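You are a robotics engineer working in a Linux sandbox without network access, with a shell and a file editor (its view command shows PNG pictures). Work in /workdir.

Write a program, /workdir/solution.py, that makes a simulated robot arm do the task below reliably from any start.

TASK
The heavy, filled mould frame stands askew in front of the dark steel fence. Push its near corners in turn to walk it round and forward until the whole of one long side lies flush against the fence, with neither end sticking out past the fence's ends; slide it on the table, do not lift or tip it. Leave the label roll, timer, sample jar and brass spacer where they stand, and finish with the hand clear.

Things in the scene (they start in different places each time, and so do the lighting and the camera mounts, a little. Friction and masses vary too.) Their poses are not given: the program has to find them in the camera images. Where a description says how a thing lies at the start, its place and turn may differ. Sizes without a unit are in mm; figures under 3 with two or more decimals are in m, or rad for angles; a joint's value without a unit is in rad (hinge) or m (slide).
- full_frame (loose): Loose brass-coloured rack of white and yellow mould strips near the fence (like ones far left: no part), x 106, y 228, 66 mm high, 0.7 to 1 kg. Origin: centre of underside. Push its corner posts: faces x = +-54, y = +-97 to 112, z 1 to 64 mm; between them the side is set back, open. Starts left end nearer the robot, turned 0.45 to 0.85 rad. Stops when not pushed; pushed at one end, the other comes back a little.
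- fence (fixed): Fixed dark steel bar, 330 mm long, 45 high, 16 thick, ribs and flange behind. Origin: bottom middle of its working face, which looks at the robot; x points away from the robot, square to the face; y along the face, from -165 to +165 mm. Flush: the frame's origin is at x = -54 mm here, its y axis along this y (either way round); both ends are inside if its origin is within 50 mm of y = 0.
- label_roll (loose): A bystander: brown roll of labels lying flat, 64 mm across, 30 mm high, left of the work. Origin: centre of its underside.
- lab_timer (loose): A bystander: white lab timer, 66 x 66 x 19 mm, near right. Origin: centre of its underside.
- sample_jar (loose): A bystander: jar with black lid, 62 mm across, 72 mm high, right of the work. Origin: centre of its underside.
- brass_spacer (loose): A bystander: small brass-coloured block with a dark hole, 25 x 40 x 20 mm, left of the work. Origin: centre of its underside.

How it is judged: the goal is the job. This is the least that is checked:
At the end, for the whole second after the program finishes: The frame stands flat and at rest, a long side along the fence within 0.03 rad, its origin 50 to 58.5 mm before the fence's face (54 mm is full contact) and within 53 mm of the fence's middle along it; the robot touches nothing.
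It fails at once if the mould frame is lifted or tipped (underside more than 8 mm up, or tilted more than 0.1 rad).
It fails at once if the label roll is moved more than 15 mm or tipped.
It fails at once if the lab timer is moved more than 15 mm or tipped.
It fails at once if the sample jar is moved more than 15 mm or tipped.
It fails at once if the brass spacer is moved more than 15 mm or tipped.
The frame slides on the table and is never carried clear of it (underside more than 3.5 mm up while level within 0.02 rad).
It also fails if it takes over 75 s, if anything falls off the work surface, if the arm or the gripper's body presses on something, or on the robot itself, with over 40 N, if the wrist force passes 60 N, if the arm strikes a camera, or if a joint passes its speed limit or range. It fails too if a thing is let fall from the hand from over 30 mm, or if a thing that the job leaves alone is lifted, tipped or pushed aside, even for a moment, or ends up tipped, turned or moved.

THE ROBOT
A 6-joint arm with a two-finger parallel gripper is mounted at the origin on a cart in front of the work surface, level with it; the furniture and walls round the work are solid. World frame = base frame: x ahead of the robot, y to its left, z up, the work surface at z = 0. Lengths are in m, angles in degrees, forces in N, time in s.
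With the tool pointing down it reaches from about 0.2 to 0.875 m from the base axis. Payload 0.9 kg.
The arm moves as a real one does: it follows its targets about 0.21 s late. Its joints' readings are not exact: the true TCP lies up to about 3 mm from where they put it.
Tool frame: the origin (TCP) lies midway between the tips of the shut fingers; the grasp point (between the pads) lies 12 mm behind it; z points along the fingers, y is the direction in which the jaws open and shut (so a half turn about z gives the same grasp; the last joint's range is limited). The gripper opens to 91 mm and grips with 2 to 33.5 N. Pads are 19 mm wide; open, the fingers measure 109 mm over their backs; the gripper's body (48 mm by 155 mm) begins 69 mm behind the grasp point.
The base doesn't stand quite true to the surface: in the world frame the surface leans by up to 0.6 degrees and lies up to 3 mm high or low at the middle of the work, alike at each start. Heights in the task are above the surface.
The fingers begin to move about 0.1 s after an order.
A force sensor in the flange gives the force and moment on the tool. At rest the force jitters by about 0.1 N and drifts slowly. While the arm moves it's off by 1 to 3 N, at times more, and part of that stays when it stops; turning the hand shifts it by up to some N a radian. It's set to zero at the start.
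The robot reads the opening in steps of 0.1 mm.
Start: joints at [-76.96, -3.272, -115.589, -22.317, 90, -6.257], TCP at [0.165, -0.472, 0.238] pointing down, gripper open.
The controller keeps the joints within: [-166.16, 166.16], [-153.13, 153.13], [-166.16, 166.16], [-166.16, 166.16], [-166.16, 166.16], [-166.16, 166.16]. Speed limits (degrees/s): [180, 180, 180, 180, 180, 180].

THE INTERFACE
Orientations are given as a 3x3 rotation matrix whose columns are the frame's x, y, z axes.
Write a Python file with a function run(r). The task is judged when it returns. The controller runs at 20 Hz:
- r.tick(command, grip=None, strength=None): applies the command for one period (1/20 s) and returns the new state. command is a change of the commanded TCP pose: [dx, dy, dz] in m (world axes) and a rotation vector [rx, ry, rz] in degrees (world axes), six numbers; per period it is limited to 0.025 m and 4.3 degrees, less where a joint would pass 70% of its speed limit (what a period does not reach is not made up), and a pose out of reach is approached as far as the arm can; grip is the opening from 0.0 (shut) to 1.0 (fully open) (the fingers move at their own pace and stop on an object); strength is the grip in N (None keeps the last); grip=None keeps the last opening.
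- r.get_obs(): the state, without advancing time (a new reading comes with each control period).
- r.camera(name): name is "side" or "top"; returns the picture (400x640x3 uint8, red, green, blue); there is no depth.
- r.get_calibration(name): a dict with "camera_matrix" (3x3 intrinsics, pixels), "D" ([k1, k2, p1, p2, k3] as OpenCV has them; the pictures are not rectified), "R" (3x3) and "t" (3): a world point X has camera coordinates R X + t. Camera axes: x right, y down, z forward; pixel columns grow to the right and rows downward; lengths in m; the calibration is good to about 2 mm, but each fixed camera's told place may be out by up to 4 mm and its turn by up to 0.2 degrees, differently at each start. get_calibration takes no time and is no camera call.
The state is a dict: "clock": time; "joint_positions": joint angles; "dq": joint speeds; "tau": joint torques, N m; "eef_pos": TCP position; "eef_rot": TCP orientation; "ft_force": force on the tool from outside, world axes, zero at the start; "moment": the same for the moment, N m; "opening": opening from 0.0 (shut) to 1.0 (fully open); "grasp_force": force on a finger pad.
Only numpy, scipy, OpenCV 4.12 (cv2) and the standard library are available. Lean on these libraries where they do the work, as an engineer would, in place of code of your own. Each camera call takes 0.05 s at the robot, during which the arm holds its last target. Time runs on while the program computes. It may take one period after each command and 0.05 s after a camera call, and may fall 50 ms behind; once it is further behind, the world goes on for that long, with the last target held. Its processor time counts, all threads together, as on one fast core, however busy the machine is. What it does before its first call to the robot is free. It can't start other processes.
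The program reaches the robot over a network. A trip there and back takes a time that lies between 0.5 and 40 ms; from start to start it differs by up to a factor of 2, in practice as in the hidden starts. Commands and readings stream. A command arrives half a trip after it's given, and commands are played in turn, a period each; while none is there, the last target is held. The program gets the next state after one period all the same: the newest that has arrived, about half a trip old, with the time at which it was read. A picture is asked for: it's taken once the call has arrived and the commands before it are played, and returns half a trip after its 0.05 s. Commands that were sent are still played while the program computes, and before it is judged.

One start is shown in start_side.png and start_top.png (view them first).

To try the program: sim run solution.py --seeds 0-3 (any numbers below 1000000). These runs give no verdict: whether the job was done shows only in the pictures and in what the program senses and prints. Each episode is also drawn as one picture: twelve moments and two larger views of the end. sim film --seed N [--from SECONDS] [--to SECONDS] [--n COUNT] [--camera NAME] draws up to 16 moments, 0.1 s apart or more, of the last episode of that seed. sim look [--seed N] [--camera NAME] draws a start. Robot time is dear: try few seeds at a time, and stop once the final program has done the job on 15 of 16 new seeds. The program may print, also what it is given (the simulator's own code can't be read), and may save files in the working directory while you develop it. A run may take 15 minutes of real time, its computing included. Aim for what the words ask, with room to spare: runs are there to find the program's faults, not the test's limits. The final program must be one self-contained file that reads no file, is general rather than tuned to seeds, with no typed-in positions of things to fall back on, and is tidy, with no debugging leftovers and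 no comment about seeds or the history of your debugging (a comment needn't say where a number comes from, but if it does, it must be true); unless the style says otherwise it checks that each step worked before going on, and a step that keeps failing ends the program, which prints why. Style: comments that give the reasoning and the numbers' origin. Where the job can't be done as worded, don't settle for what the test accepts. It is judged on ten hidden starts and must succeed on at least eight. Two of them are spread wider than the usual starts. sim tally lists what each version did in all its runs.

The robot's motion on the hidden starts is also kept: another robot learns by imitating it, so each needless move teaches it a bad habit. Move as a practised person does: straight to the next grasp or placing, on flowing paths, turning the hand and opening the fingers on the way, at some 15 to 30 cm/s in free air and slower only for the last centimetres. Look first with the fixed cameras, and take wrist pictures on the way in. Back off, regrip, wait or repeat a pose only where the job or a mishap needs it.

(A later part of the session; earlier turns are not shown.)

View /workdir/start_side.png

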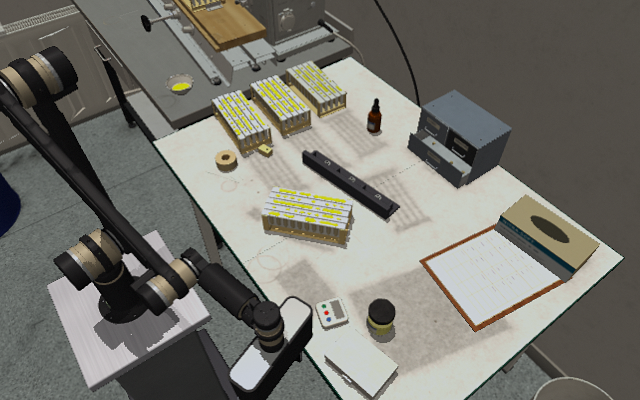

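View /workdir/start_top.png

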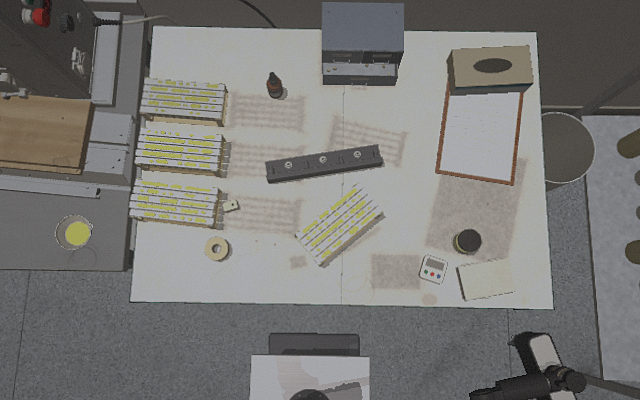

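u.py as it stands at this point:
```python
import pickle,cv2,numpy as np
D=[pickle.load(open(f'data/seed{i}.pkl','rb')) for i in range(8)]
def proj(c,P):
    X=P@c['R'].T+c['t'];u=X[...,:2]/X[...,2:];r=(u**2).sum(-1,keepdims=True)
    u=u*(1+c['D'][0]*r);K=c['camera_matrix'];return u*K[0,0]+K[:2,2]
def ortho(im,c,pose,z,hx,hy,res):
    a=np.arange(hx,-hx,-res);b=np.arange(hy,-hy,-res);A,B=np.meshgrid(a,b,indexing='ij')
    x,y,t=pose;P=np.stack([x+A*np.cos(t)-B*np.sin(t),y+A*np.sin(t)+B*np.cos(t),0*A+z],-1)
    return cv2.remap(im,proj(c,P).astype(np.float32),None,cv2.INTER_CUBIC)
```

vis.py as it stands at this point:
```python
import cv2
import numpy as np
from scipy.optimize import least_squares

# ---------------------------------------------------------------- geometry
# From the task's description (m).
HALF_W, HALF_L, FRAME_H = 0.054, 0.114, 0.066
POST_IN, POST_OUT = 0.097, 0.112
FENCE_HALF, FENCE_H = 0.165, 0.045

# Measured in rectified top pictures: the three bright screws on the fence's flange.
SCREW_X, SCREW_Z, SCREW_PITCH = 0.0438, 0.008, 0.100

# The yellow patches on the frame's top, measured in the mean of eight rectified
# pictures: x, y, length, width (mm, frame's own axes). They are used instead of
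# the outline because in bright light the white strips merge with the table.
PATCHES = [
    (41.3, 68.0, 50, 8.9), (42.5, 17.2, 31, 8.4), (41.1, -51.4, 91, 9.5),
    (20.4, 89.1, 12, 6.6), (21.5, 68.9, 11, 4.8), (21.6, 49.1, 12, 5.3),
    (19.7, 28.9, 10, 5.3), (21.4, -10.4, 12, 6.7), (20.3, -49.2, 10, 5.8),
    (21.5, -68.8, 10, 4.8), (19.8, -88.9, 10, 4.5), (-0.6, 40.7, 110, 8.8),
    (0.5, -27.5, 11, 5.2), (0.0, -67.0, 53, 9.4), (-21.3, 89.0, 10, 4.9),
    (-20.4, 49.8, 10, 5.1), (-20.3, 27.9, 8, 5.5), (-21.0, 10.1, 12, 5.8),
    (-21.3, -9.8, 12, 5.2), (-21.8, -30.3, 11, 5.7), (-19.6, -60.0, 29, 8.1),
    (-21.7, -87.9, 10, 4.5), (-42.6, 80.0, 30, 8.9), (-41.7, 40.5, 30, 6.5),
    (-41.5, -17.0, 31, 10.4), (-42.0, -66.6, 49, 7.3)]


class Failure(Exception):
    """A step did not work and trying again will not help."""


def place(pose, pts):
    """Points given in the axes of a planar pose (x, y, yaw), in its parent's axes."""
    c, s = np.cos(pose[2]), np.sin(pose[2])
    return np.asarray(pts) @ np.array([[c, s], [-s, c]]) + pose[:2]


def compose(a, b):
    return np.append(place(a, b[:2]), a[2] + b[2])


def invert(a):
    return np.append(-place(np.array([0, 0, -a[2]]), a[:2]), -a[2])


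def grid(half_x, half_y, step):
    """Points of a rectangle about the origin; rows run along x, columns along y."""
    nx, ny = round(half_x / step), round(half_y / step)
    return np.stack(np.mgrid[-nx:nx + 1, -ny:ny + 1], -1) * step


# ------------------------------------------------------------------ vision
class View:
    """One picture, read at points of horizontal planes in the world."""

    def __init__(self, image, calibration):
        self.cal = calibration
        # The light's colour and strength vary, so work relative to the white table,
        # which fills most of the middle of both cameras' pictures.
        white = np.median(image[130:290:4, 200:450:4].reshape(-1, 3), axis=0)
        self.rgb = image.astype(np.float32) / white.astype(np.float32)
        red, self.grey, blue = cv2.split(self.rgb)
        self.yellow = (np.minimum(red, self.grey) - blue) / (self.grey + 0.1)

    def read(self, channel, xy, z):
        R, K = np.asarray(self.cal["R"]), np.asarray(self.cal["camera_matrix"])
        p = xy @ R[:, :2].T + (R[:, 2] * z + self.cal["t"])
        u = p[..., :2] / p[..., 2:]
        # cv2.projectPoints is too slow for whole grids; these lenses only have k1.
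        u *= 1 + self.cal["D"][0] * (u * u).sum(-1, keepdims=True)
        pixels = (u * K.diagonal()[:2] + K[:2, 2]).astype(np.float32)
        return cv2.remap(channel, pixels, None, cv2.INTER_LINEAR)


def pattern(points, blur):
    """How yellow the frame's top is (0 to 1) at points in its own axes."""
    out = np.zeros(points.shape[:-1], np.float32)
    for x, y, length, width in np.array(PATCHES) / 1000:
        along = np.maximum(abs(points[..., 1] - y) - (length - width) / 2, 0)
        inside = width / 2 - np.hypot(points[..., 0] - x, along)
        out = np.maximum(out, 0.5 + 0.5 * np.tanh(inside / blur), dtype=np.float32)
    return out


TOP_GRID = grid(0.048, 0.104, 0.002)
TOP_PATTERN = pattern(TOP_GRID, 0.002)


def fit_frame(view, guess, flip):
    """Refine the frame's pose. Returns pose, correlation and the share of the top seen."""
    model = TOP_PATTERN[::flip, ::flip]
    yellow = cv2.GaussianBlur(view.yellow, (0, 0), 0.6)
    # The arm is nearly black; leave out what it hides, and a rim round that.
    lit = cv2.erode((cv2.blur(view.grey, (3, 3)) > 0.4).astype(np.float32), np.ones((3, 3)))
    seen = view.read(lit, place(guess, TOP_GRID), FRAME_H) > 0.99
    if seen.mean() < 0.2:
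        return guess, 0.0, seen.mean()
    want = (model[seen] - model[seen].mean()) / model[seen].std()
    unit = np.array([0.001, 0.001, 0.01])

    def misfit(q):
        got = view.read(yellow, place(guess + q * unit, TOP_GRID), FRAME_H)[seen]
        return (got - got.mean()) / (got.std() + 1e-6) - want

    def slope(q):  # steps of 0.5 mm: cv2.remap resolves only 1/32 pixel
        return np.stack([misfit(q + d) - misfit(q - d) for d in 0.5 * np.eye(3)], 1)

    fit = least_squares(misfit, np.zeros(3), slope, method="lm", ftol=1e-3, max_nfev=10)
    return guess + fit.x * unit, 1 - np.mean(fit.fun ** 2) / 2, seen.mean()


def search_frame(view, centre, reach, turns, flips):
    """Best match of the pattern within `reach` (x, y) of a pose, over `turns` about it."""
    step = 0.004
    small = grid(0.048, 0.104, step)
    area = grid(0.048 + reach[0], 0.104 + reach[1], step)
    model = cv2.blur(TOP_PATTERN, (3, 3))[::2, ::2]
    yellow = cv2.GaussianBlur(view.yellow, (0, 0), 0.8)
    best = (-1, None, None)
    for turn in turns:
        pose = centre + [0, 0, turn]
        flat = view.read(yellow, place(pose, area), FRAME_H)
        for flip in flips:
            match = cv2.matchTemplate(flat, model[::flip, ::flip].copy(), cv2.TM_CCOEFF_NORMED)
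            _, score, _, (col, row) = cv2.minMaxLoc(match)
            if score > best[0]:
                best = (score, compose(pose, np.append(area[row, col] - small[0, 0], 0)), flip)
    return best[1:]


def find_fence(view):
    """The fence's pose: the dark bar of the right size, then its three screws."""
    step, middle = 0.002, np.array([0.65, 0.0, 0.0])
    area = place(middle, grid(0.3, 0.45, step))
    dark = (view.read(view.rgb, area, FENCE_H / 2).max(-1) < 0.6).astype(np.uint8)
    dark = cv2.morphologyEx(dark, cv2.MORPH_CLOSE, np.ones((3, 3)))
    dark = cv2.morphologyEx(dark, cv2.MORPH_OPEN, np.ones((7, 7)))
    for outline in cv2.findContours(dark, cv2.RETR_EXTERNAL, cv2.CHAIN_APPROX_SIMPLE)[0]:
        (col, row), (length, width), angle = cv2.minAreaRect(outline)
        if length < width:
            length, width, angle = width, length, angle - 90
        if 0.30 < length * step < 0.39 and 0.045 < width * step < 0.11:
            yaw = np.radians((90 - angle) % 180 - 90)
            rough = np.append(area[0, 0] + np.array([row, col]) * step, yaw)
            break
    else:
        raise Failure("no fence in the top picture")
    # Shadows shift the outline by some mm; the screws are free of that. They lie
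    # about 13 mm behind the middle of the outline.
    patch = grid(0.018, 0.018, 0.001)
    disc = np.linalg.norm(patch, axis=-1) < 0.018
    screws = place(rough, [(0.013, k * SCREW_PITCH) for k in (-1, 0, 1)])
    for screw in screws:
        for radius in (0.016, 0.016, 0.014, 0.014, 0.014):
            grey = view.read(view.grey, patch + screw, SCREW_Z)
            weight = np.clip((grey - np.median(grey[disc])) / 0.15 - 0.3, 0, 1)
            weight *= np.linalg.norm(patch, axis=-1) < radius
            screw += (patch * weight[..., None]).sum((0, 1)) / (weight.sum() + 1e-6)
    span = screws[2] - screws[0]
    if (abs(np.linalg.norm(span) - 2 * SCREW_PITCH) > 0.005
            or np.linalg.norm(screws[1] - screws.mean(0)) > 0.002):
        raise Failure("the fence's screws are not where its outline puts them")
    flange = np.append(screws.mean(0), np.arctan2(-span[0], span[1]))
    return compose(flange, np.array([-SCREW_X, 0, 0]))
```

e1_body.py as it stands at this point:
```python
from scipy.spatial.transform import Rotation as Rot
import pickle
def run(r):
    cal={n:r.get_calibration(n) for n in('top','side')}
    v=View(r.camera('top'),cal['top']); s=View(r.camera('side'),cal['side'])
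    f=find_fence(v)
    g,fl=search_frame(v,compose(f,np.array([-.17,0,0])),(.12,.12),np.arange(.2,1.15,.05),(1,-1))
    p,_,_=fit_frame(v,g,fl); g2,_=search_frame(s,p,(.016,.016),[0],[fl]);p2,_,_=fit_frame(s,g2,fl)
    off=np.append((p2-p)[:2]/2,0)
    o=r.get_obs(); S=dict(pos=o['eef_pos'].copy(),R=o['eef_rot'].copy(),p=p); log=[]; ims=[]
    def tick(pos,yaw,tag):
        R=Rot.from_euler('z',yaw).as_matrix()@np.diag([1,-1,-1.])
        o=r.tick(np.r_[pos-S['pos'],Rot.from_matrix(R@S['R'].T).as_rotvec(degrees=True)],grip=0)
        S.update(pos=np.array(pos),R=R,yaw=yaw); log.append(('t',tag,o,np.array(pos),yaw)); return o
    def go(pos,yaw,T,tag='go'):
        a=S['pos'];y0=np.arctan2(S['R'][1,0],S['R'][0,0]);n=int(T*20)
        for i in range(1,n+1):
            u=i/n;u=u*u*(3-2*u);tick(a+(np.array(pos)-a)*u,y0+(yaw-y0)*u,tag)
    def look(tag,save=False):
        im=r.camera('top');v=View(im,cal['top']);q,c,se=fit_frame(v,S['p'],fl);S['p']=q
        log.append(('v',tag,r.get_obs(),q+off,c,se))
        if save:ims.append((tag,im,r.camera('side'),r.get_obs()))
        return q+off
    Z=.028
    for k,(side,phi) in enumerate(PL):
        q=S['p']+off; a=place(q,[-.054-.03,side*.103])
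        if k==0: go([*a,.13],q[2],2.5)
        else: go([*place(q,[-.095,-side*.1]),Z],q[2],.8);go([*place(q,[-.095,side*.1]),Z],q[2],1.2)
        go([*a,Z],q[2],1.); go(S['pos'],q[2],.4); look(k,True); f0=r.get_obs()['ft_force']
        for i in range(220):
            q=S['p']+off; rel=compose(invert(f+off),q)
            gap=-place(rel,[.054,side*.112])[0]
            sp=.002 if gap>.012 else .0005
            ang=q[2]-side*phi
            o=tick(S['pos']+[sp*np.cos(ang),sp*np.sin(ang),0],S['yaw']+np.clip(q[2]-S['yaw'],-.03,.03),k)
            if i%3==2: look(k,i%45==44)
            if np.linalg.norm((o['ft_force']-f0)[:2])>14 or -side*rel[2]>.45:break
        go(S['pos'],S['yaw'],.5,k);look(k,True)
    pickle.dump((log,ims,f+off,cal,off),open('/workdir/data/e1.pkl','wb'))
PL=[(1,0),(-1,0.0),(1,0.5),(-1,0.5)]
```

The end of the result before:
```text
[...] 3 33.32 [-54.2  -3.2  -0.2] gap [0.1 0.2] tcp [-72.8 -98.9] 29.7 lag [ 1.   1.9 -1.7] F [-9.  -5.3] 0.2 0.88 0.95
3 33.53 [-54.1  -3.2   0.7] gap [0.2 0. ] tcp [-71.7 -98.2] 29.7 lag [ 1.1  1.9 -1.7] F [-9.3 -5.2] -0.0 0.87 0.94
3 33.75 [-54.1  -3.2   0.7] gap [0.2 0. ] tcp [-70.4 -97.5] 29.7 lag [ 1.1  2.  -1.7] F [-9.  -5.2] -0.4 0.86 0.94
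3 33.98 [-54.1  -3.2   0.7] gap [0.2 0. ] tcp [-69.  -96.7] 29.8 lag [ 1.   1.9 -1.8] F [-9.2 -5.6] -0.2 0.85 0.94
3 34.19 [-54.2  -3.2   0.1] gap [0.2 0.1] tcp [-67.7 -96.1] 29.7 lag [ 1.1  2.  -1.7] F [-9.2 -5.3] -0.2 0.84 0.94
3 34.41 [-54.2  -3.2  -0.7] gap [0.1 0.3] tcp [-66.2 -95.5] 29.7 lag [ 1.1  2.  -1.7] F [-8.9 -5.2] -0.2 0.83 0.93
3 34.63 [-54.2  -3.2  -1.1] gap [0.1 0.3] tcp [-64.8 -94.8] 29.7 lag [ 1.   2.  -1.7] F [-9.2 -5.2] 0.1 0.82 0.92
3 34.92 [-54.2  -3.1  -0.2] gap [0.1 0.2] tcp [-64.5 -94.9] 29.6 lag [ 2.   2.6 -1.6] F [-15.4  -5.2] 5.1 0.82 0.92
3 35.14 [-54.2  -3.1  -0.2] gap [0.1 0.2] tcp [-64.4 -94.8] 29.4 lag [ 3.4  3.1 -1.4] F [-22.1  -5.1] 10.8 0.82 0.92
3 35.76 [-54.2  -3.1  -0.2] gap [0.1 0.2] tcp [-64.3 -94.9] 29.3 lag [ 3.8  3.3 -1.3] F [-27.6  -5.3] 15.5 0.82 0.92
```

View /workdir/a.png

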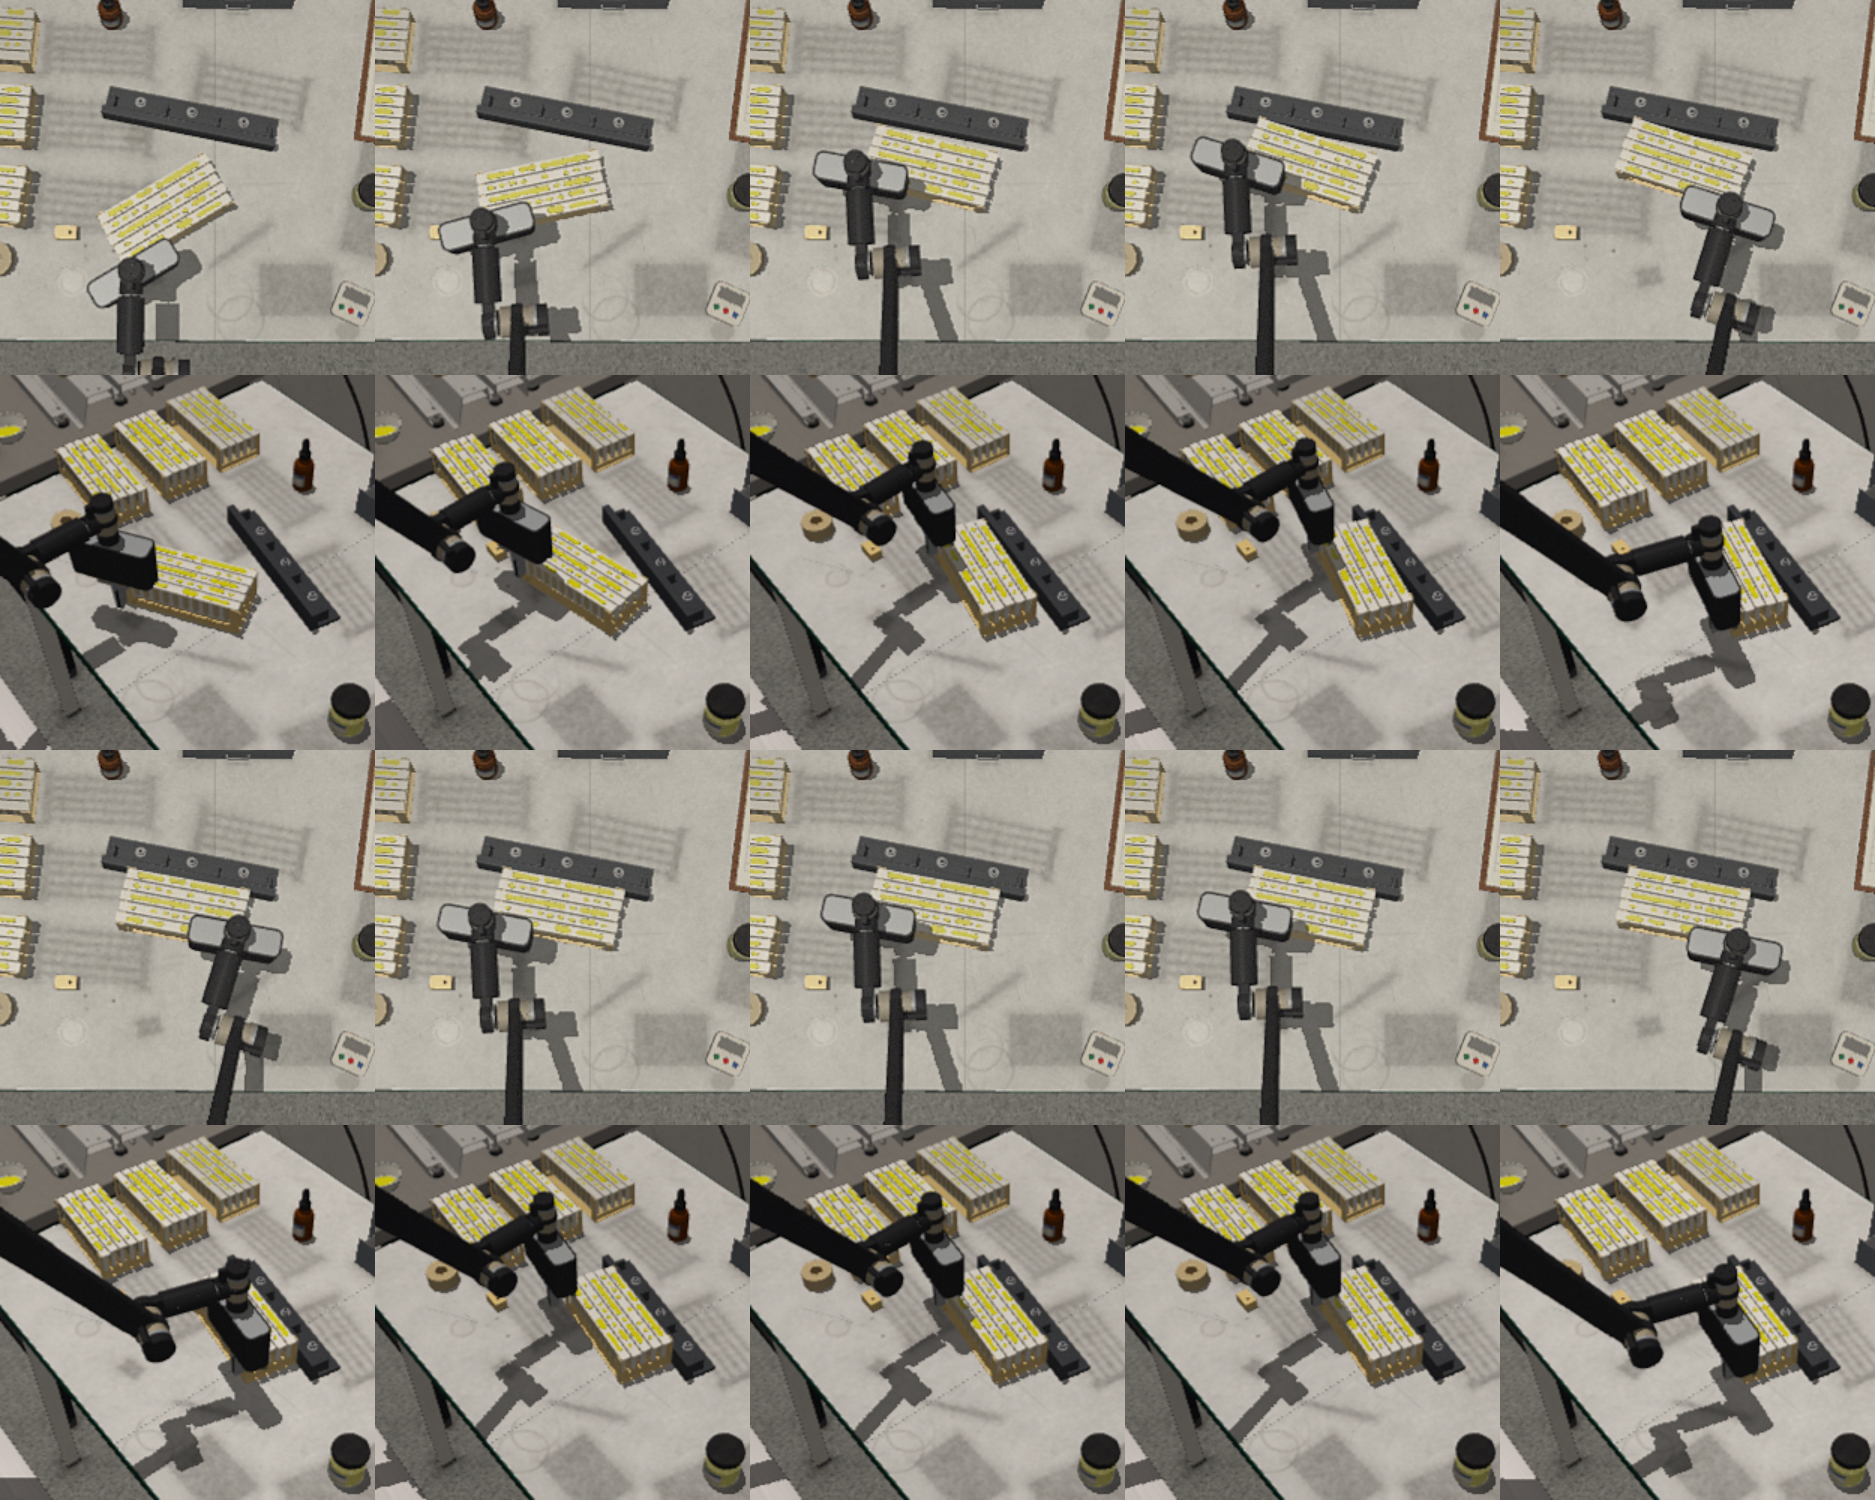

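```bash
cd /workdir; python3 - <<'E'
s=open('vis.py').read()
head='''"""Walk the mould frame flush against the fence by pushing its near corner posts in turn.

The fixed cameras give the fence, the frame and the things round them. The shut
fingers push the post of the end that is further from the fence, along an arc worked
out with a quasi-static pushing model, then swing across to the other post. The top
camera checks every stroke, and the job ends when both far corners touch the fence.

Lengths are in m and angles in rad. A planar pose is (x, y, yaw). Frame poses are in
the fence's axes unless said otherwise. `side` is +1 for the left end, -1 for the right.
"""
import cv2
import numpy as np
from scipy.interpolate import BPoly
from scipy.optimize import least_squares
from scipy.spatial.transform import Rotation
'''
s=head+s[s.index('\n# ------'):]
s=s.replace('''POST_IN, POST_OUT = 0.097, 0.112
FENCE_HALF, FENCE_H = 0.165, 0.045
''','''POST_IN, POST_OUT = 0.097, 0.112
FENCE_HALF, FENCE_H = 0.165, 0.045
PAD_HALF = 0.0095
PERIOD = 0.05
# The arm's first target, from the description too. Commands are changes of the target,
# and the first reading lies 2 mm from it, so the reading is not used in its place.
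START = np.array([0.165, -0.472, 0.238, np.radians(-76.96 + 6.257)])
''')
body='''

class Scene:
    """What the cameras tell: fence, frame and the free room round them."""

    def __init__(self, r):
        self.r = r
        top, side = self.view("top"), self.view("side")
        # Frame and fence are both measured with the top camera, so that its mounting
        # error drops out of the gap between them.
        self.fence_seen = find_fence(top)
        seen, self.flip = self.search_widely(top, (1, -1))
        self.frame = compose(invert(self.fence_seen), seen)
        self.map_obstacles(top, seen)
        # For the arm the error does count (some mm against a 15 mm post). The two
        # cameras err independently, so their mean is nearer the truth.
        guess, _ = search_frame(side, seen, (0.02, 0.02), [0], [self.flip])
        other, score, _ = fit_frame(side, guess, self.flip)
        self.fence = self.fence_seen.copy()
        if score > MIN_MATCH:
            self.fence[:2] += (other - seen)[:2] / 2

    def view(self, name):
        return View(self.r.camera(name), self.r.get_calibration(name))

    def search_widely(self, view, flips):
        """The frame anywhere in front of the fence, which leaves out the racks far left."""
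        centre = compose(self.fence_seen, np.array([-0.17, 0, 0]))
        guess, flip = search_frame(view, centre, (0.14, 0.14), np.arange(-0.7, 1.4, 0.05), flips)
        pose, score, _ = fit_frame(view, guess, flip)
        if score < MIN_MATCH:
            raise Failure(f"the frame is not to be seen before the fence (match {score:.2f})")
        return pose, flip

    def look(self, expected):
        """Measure the frame again, first near where it is expected."""
        top = self.view("top")
        guess, _ = search_frame(top, compose(self.fence_seen, expected), (0.032, 0.032),
                                np.arange(-0.2, 0.21, 0.04), [self.flip])
        seen, score, _ = fit_frame(top, guess, self.flip)
        if score < MIN_MATCH:
            seen, _ = self.search_widely(top, [self.flip])
        self.frame = compose(invert(self.fence_seen), seen)

    def map_obstacles(self, top, seen):
        """Distance to the nearest thing that the frame could sweep, in the fence's axes."""
        cells = grid(0.4, 0.4, MAP_STEP)
        world = place(self.fence_seen, cells)
        # Spacer, roll, the jar's contents and the racks are yellower than the table's
        # stains (about 0.1), and the jar's lid is darker than a shadow (about 0.5).
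        # The timer stands behind the frame, which only moves away from it.
        coloured = (top.read(top.yellow, world, 0.025) > 0.14).astype(np.uint8)
        dark = (top.read(top.grey, world, 0.072) < 0.42).astype(np.uint8)
        solid = (cv2.morphologyEx(coloured, cv2.MORPH_OPEN, np.ones((3, 3)))
                 | cv2.morphologyEx(dark, cv2.MORPH_OPEN, np.ones((9, 9))))
        # The frame and the fence are no bystanders; the margins cover their parallax.
        own = abs(place(invert(seen), world))
        solid[(own[..., 0] < HALF_W + 0.018) & (own[..., 1] < HALF_L + 0.014)] = 0
        solid[(cells[..., 0] > -0.03) & (abs(cells[..., 1]) < FENCE_HALF + 0.02)] = 0
        self.room = cv2.distanceTransform(1 - solid, cv2.DIST_L2, 5) * MAP_STEP

    def clearance(self, poses):
        """For each frame pose, the room left beside its two ends."""
        ends = [(x, y) for x in np.linspace(-HALF_W, HALF_W, 7) for y in (-HALF_L, HALF_L)]
        points = np.array([place(pose, ends) for pose in poses])
        size = len(self.room)
        cell = np.clip(np.rint(points / MAP_STEP).astype(int) + size // 2, 0, size - 1)
        return self.room[cell[..., 0], cell[..., 1]].min(1)


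# ---------------------------------------------------------------- planning
def gap(frame, side):
    """Distance between the fence's face and the far post at one end."""
    return -place(frame, (HALF_W, side * POST_OUT))[0]


def widest_gap(frame):
    return max(gap(frame, 1), gap(frame, -1))


def side_to_push(frame):
    return 1 if gap(frame, 1) >= gap(frame, -1) else -1


def predict(frame, side, lean):
    """The frame's poses while a post is pushed, `lean` inward of square to its face.

    The rubber pad sticks to the post, so only the frame's turn is free. It follows
    from the usual ellipsoid model of table friction, unless the fence stops the other
    end. The stroke ends at the fence, or when the frame has swung far enough past square.
    """
    contact = np.array([-HALF_W, side * POST_Y])
    poses = [frame]
    for _ in range(200):
        if gap(frame, side) < 1e-4 or -side * frame[2] > MAX_SWING:
            break
        heading = frame[2] - side * lean
        step = min(0.004, gap(frame, side)) * np.array([np.cos(heading), np.sin(heading)])
        point = place(frame, contact)
        arm = point - frame[:2]
        turn = (arm[0] * step[1] - arm[1] * step[0]) / (FRICTION_RADIUS ** 2 + arm @ arm)
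        span = abs(place(frame, (HALF_W, -side * POST_OUT))[1] - point[1])
        least_turn = (step[0] - max(gap(frame, -side), 0)) / span
        yaw = frame[2] - side * max(-side * turn, least_turn)
        frame = compose(np.append(point + step, yaw), np.append(-contact, 0))
        poses.append(frame)
    return np.array(poses)


def usual_lean(frame, side):
    """Square to the post, but inward once the other end has arrived, to keep it there."""
    return HOLDING_LEAN if gap(frame, -side) < 0.005 else 0.0


def choose_lean(scene, side):
    """The lean that brings the frame to the fence's middle, clear of the bystanders."""
    def cost(lean):
        poses = predict(scene.frame, side, lean)
        for _ in range(3):
            if widest_gap(poses[-1]) < FLUSH_GAP:
                break
            then = side_to_push(poses[-1])
            poses = np.vstack([poses, predict(poses[-1], then, usual_lean(poses[-1], then))])
        # Equally bad: 15 mm off the middle (50 are allowed), a lean 0.15 rad from the
        # usual one, and one step of the stroke 5 mm inside a 20 mm safety margin.
        crowding = np.maximum(0.02 - scene.clearance(poses), 0)
        return ((poses[-1, 1] / 0.015) ** 2
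                + ((lean - usual_lean(scene.frame, side)) / 0.15) ** 2
                + np.sum((crowding / 0.005) ** 2))
    return min(LEANS, key=cost)


# ------------------------------------------------------------------ motion
def curve(*points):
    """A Bezier curve through hand poses (x, y, z, yaw)."""
    return BPoly(np.array(points)[:, None], [0, 1])(np.linspace(0, 1, 80))


def shifted(hand, back=0.0, up=0.0):
    """A hand pose moved back against its pushing direction, and up."""
    return hand + [-back * np.cos(hand[3]), -back * np.sin(hand[3]), up, 0]


def lengths(path):
    return np.append(0, np.cumsum(np.linalg.norm(np.diff(path[:, :3], axis=0), axis=1)))


def resample(path, along, at):
    return np.stack([np.interp(at, along, column) for column in path.T], 1)


class Arm:
    """Moves the hand, pointing down with shut fingers, along paths of (x, y, z, yaw)."""

    def __init__(self, r):
        self.r = r
        self.target = START.copy()
        self.speed = 0.0
        self.forces = [r.get_obs()["ft_force"]]

    def tick(self, target):
        change = target - self.target
        state = self.r.tick([*change[:3], 0, 0, np.degrees(change[3])], grip=0.0)
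        self.target = target
        self.forces.append(state["ft_force"])
        return state

    def force_rise(self):
        """The force against that of half a second ago: the sensor's zero wanders by
        about 8 N per radian of hand turn, so a fixed zero is of no use."""
        return np.linalg.norm(self.forces[-1] - self.forces[-11:][0])

    def follow(self, path, limit, end_speed=0.0):
        """Run along a path, no faster than limit(distance along it). False if blocked."""
        path = np.vstack([self.target, path])
        along = lengths(path)
        if along[-1] < 1e-4:
            return True
        at, ds = np.linspace(0, along[-1], int(along[-1] / 0.002) + 5, retstep=True)
        path = resample(path, along, at)
        slope = np.gradient(path, ds, axis=0)
        bend = np.linalg.norm(np.gradient(slope[:, :3], ds, axis=0), axis=1)
        speed = np.minimum(limit(at), np.sqrt(ACCEL / (bend + 1e-6)))
        speed = np.minimum(speed, TURN_RATE / (abs(slope[:, 3]) + 1e-6))
        speed[0], speed[-1] = self.speed, end_speed
        # No point may be faster than can be reached from, or braked to, any other.
        speed = np.sqrt((speed ** 2 + 2 * ACCEL * abs(at[:, None] - at)).min(1))
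        times = np.append(0, np.cumsum(2 * ds / (speed[1:] + speed[:-1])))
        count = int(np.ceil(times[-1] / PERIOD))
        for target in resample(path, times, np.linspace(0, times[-1], count + 1)[1:]):
            state = self.tick(target)
            if self.force_rise() > BLOCKED_FORCE:
                # The target is ahead of the hand; take it back so the force stops rising.
                self.give_way(state["eef_pos"])
                return False
        self.speed = end_speed
        return True

    def give_way(self, position):
        back = np.append(position - self.target[:3], 0)
        count = int(np.linalg.norm(back) / 0.015) + 1
        for _ in range(count):
            self.tick(self.target + back / count)
        self.speed = 0.0

    def settle(self):
        """Let the arm, which runs 0.21 s behind its target, arrive."""
        for _ in range(4):
            self.tick(self.target)


# ----------------------------------------------------------------- the job
class Walker:
    def __init__(self, r):
        self.r = r
        self.scene = Scene(r)
        self.arm = Arm(r)
        # How far the TCP is from the frame's middle plane when the pad touches a post.
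        # It is measured while pushing, which takes out what error the calibration has left.
        self.reach = HALF_W + PAD_HALF

    def in_frame(self, position):
        return place(invert(compose(self.scene.fence, self.scene.frame)), position[:2])

    def hand_path(self, poses, tcp):
        """Hand poses that keep the TCP at a point of the frame and the pad flat on its post."""
        world = [compose(self.scene.fence, pose) for pose in poses]
        return np.array([[*place(pose, tcp), PUSH_Z, pose[2]] for pose in world])

    def look(self, expected):
        """Measure the frame; returns where the TCP was, in its axes, at that moment."""
        before = self.r.get_obs()["eef_pos"]
        self.scene.look(expected)
        return self.in_frame((before + self.r.get_obs()["eef_pos"]) / 2)

    def on_post(self, tcp, side):
        """Whether the pad lies against a post, as far as the calibration can tell."""
        return (abs(tcp[0] + HALF_W + PAD_HALF) < 0.009
                and abs(side * tcp[1] - POST_Y) < (POST_OUT - POST_IN) / 2 + PAD_HALF)

    def approach(self, goal, side):
        """One curve from the hand's pose to `goal`, arriving square to the post."""
        here = self.arm.target
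        tcp = self.in_frame(here)
        lead_in = [shifted(goal, 0.05), goal]
        if here[2] > FRAME_H:
            # From above: stay high over the bystanders, come down behind the post.
            early = (2 * here + goal) / 3
            early[2:] = here[2], (here[3] + goal[3]) / 2
            return curve(here, early, shifted(goal, 0.08, 0.06), *lead_in)
        if self.on_post(tcp, side):
            return np.empty((0, 4))
        if tcp[0] < -HALF_W:
            # From the other post: a shallow bow behind the frame.
            return curve(here, shifted(here, 0.05), *lead_in)
        # The fingers have slipped past the frame's end: go up and over it.
        above = shifted(here, up=0.06)
        return np.vstack([above, curve(above, shifted(above, up=0.04),
                                       shifted(goal, 0.08, 0.12), *lead_in)])

    def stroke(self, side):
        """Push one post as far as it should go, and measure the result."""
        scene, arm = self.scene, self.arm
        lean = choose_lean(scene, side)
        poses = predict(scene.frame, side, lean)
        push = self.hand_path(poses, (-self.reach, side * POST_Y))
        way_in = self.approach(shifted(push[0], STANDOFF), side)
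        path = np.vstack([arm.target, way_in, push])
        along = lengths(path)
        touch = along[-len(push)]

        def limit(at):
            return np.select([at < touch - STANDOFF, at < touch + STANDOFF / 2],
                             [FREE_SPEED, TOUCH_SPEED], PUSH_SPEED)

        free = True
        if along[-1] - touch > 2 * LAST_BIT:
            # The model drifts over a long stroke, so look again while slowing down
            # for the fence, and aim the rest from how the pad really lies on the post.
            cut = along[-1] - LAST_BIT
            free = arm.follow(np.vstack([path[along < cut], resample(path, along, [cut])]),
                              limit, TOUCH_SPEED)
            tcp = self.look(poses[along[-len(push):] < cut][-1])
            free = free and self.on_post(tcp, side)
            if free:
                self.reach = -tcp[0]
                poses = predict(scene.frame, side, lean)
                path = self.hand_path(poses[-1:], tcp)
            limit = constant(TOUCH_SPEED)
        if free:
            if gap(poses[-1], side) < FLUSH_GAP:
                path = np.vstack([path, shifted(path[-1], -PRESS)])
            arm.follow(path, limit)
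        arm.speed = 0.0
        arm.settle()
        tcp = self.look(poses[-1])
        if self.on_post(tcp, side) and gap(scene.frame, side) < FLUSH_GAP:
            self.reach = -tcp[0]

    def withdraw(self):
        """Back off the post before rising, so that the pad cannot lift the frame."""
        here = self.arm.target
        if here[2] < FRAME_H:
            self.arm.follow(curve(here, shifted(here, 0.05), shifted(here, 0.07, 0.08)),
                            constant(FREE_SPEED))
            self.arm.settle()

    def walk(self):
        scene = self.scene
        misses = 0
        while widest_gap(scene.frame) > FLUSH_GAP:
            if misses == 3 or self.r.get_obs()["clock"] > TIME_LIMIT:
                raise Failure(f"pushing leaves a gap of {widest_gap(scene.frame) * 1000:.1f} mm")
            side = side_to_push(scene.frame)
            before = gap(scene.frame, side)
            self.stroke(side)
            misses += gap(scene.frame, side) > 0.8 * before
            if widest_gap(scene.frame) <= FLUSH_GAP:
                # Only the look with the hand away counts; if it fails, the walk goes on.
                self.withdraw()
                scene.look(scene.frame)
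        if abs(scene.frame[1]) > FENCE_HALF - HALF_L:
            raise Failure("the frame is flush, but one end sticks out past the fence")


def run(r):
    walker = None
    try:
        walker = Walker(r)
        walker.walk()
    except Failure as why:
        print("Stopped:", why)
        if walker:
            walker.withdraw()
        return
    frame = walker.scene.frame
    print(f"Flush: gaps {gap(frame, 1) * 1000:.1f} mm left and {gap(frame, -1) * 1000:.1f} mm "
          f"right, {frame[1] * 1000:+.0f} mm from the fence's middle.")
'''
body=body.replace('''def lengths(path):''','''def constant(speed):
    return lambda at: speed


def lengths(path):''')
consts='''
MIN_MATCH = 0.6   # the pattern correlates above 0.8 even with the hand over part of it
MAP_STEP = 0.004

# ----------------------------------------------------------------- pushing
POST_Y = (POST_IN + POST_OUT) / 2
# Fingertips above the roll (30 mm), spacer and timer even if the table is some mm high,
# the gripper's body above the jar, and the push below the fence's top so nothing tips.
PUSH_Z = 0.038
FRICTION_RADIUS = 0.095   # trial pushes turned the frame as if it were 84 to 102 mm
# Leaning inward uses up the pad's friction (a square push already takes 0.4 of it,
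# by the model), so there is more room outward.
LEANS = np.arange(-0.5, 0.31, 0.05)
HOLDING_LEAN = 0.25       # by the model 0.15 to 0.2 just keeps the other end from coming back
MAX_SWING = 0.4           # past square; beyond it a stroke moves the frame much sideways
FLUSH_GAP = 0.001         # in firm contact the camera reads up to about 0.3 mm
PRESS = 0.0012            # aimed past the fence: 6 N at the arm's measured 5 N/mm
STANDOFF = 0.008          # covers the error of cameras and arm together
LAST_BIT = 0.012          # the same, and the pushing model's error on top
BLOCKED_FORCE = 15.0      # N; sliding the frame takes about 2 N, and 60 N is the limit
TIME_LIMIT = 62.0         # s; leaves time for one more stroke within the 75 s

FREE_SPEED, PUSH_SPEED, TOUCH_SPEED = 0.28, 0.12, 0.035   # m/s
ACCEL = 0.6               # m/s^2; well below the table's friction, so the frame never coasts
TURN_RATE = np.radians(70)   # per s; the controller clips at 86 degrees/s


class Failure'''
s=s.replace("\n\nclass Failure",consts,1).replace("from scipy.spatial.transform import Rotation\n","")
open('solution.py','w').write(s+body)
E
cat > t4.py <<'E'
from u import D
from solution import *
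import time
np.set_printoptions(precision=3,suppress=True)
class R:
  def __init__(s,d):s.d=d
  def camera(s,n):return s.d[n][0]
  def get_calibration(s,n):return s.d[n][1]
T=[]
for d in D:
  t=time.time();sc=Scene(R(d));t1=time.time();l=choose_lean(sc,1);t2=time.time()
  p=predict(sc.frame,1,l);sc.frame=p[-1];l2=choose_lean(sc,-1);q=predict(p[-1],-1,l2)
  print(p[0],round(l,2),p[-1],round(l2,2),q[-1],sc.clearance(np.vstack([p,q])).min(),round(t1-t,3),round(t2-t1,3))
  v=View(*d['top']);im=np.clip(v.read(v.rgb,place(sc.fence_seen,grid(.4,.4,.004)),.025)*180,0,255).astype(np.uint8);im[sc.room==0]=(255,0,0)
  im=cv2.resize(im,None,fx=3,fy=3,interpolation=0)
  for pp in np.vstack([p,q])[::6]:cv2.polylines(im,[((place(pp,[(.054,.114),(.054,-.114),(-.054,-.114),(-.054,.114)])/.004+100.5)*3)[:,::-1].astype(np.int32)],True,(0,0,255))
  T.append(im[::-1,::-1][200:])
cv2.imwrite('a.png',np.vstack([np.hstack(T[:3]),np.hstack(T[3:6]),np.hstack(T[6:]+T[:1])])[...,::-1])
E
python3 t4.py
```

View /workdir/a.png

```text
[-0.157  0.01   0.742] 0.05 [-0.057 -0.003 -0.024] 0.25 [-0.054 -0.001  0.   ] 0.0399752 0.095 0.041
[-0.175 -0.017  0.614] -0.1 [-0.083 -0.028 -0.28 ] 0.25 [-0.054 -0.004 -0.   ] 0.068 0.082 0.046
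[-0.165 -0.002  0.473] -0.05 [-0.083 -0.025 -0.279] 0.25 [-0.054  0.    -0.   ] 0.040000003 0.082 0.043
[-0.183 -0.016  0.513] -0.1 [-0.092 -0.037 -0.381] 0.3 [-0.054 -0.002 -0.   ] 0.124000005 0.084 0.05
[-0.164 -0.019  0.517] -0.1 [-0.082 -0.033 -0.273] 0.3 [-0.054 -0.006 -0.   ] 0.06711319 0.082 0.041
[-0.183 -0.019  0.466] -0.1 [-0.095 -0.043 -0.411] 0.3 [-0.054 -0.005 -0.   ] 0.10793799 0.081 0.05
[-0.152 -0.006  0.582] -0.05 [-0.07  -0.018 -0.147] 0.25 [-0.054 -0.003  0.   ] 0.18217677 0.091 0.041
[-0.176  0.007  0.78 ] 0.05 [-0.063 -0.008 -0.085] 0.25 [-0.054  0.     0.   ] 0.14400001 0.093 0.051
```

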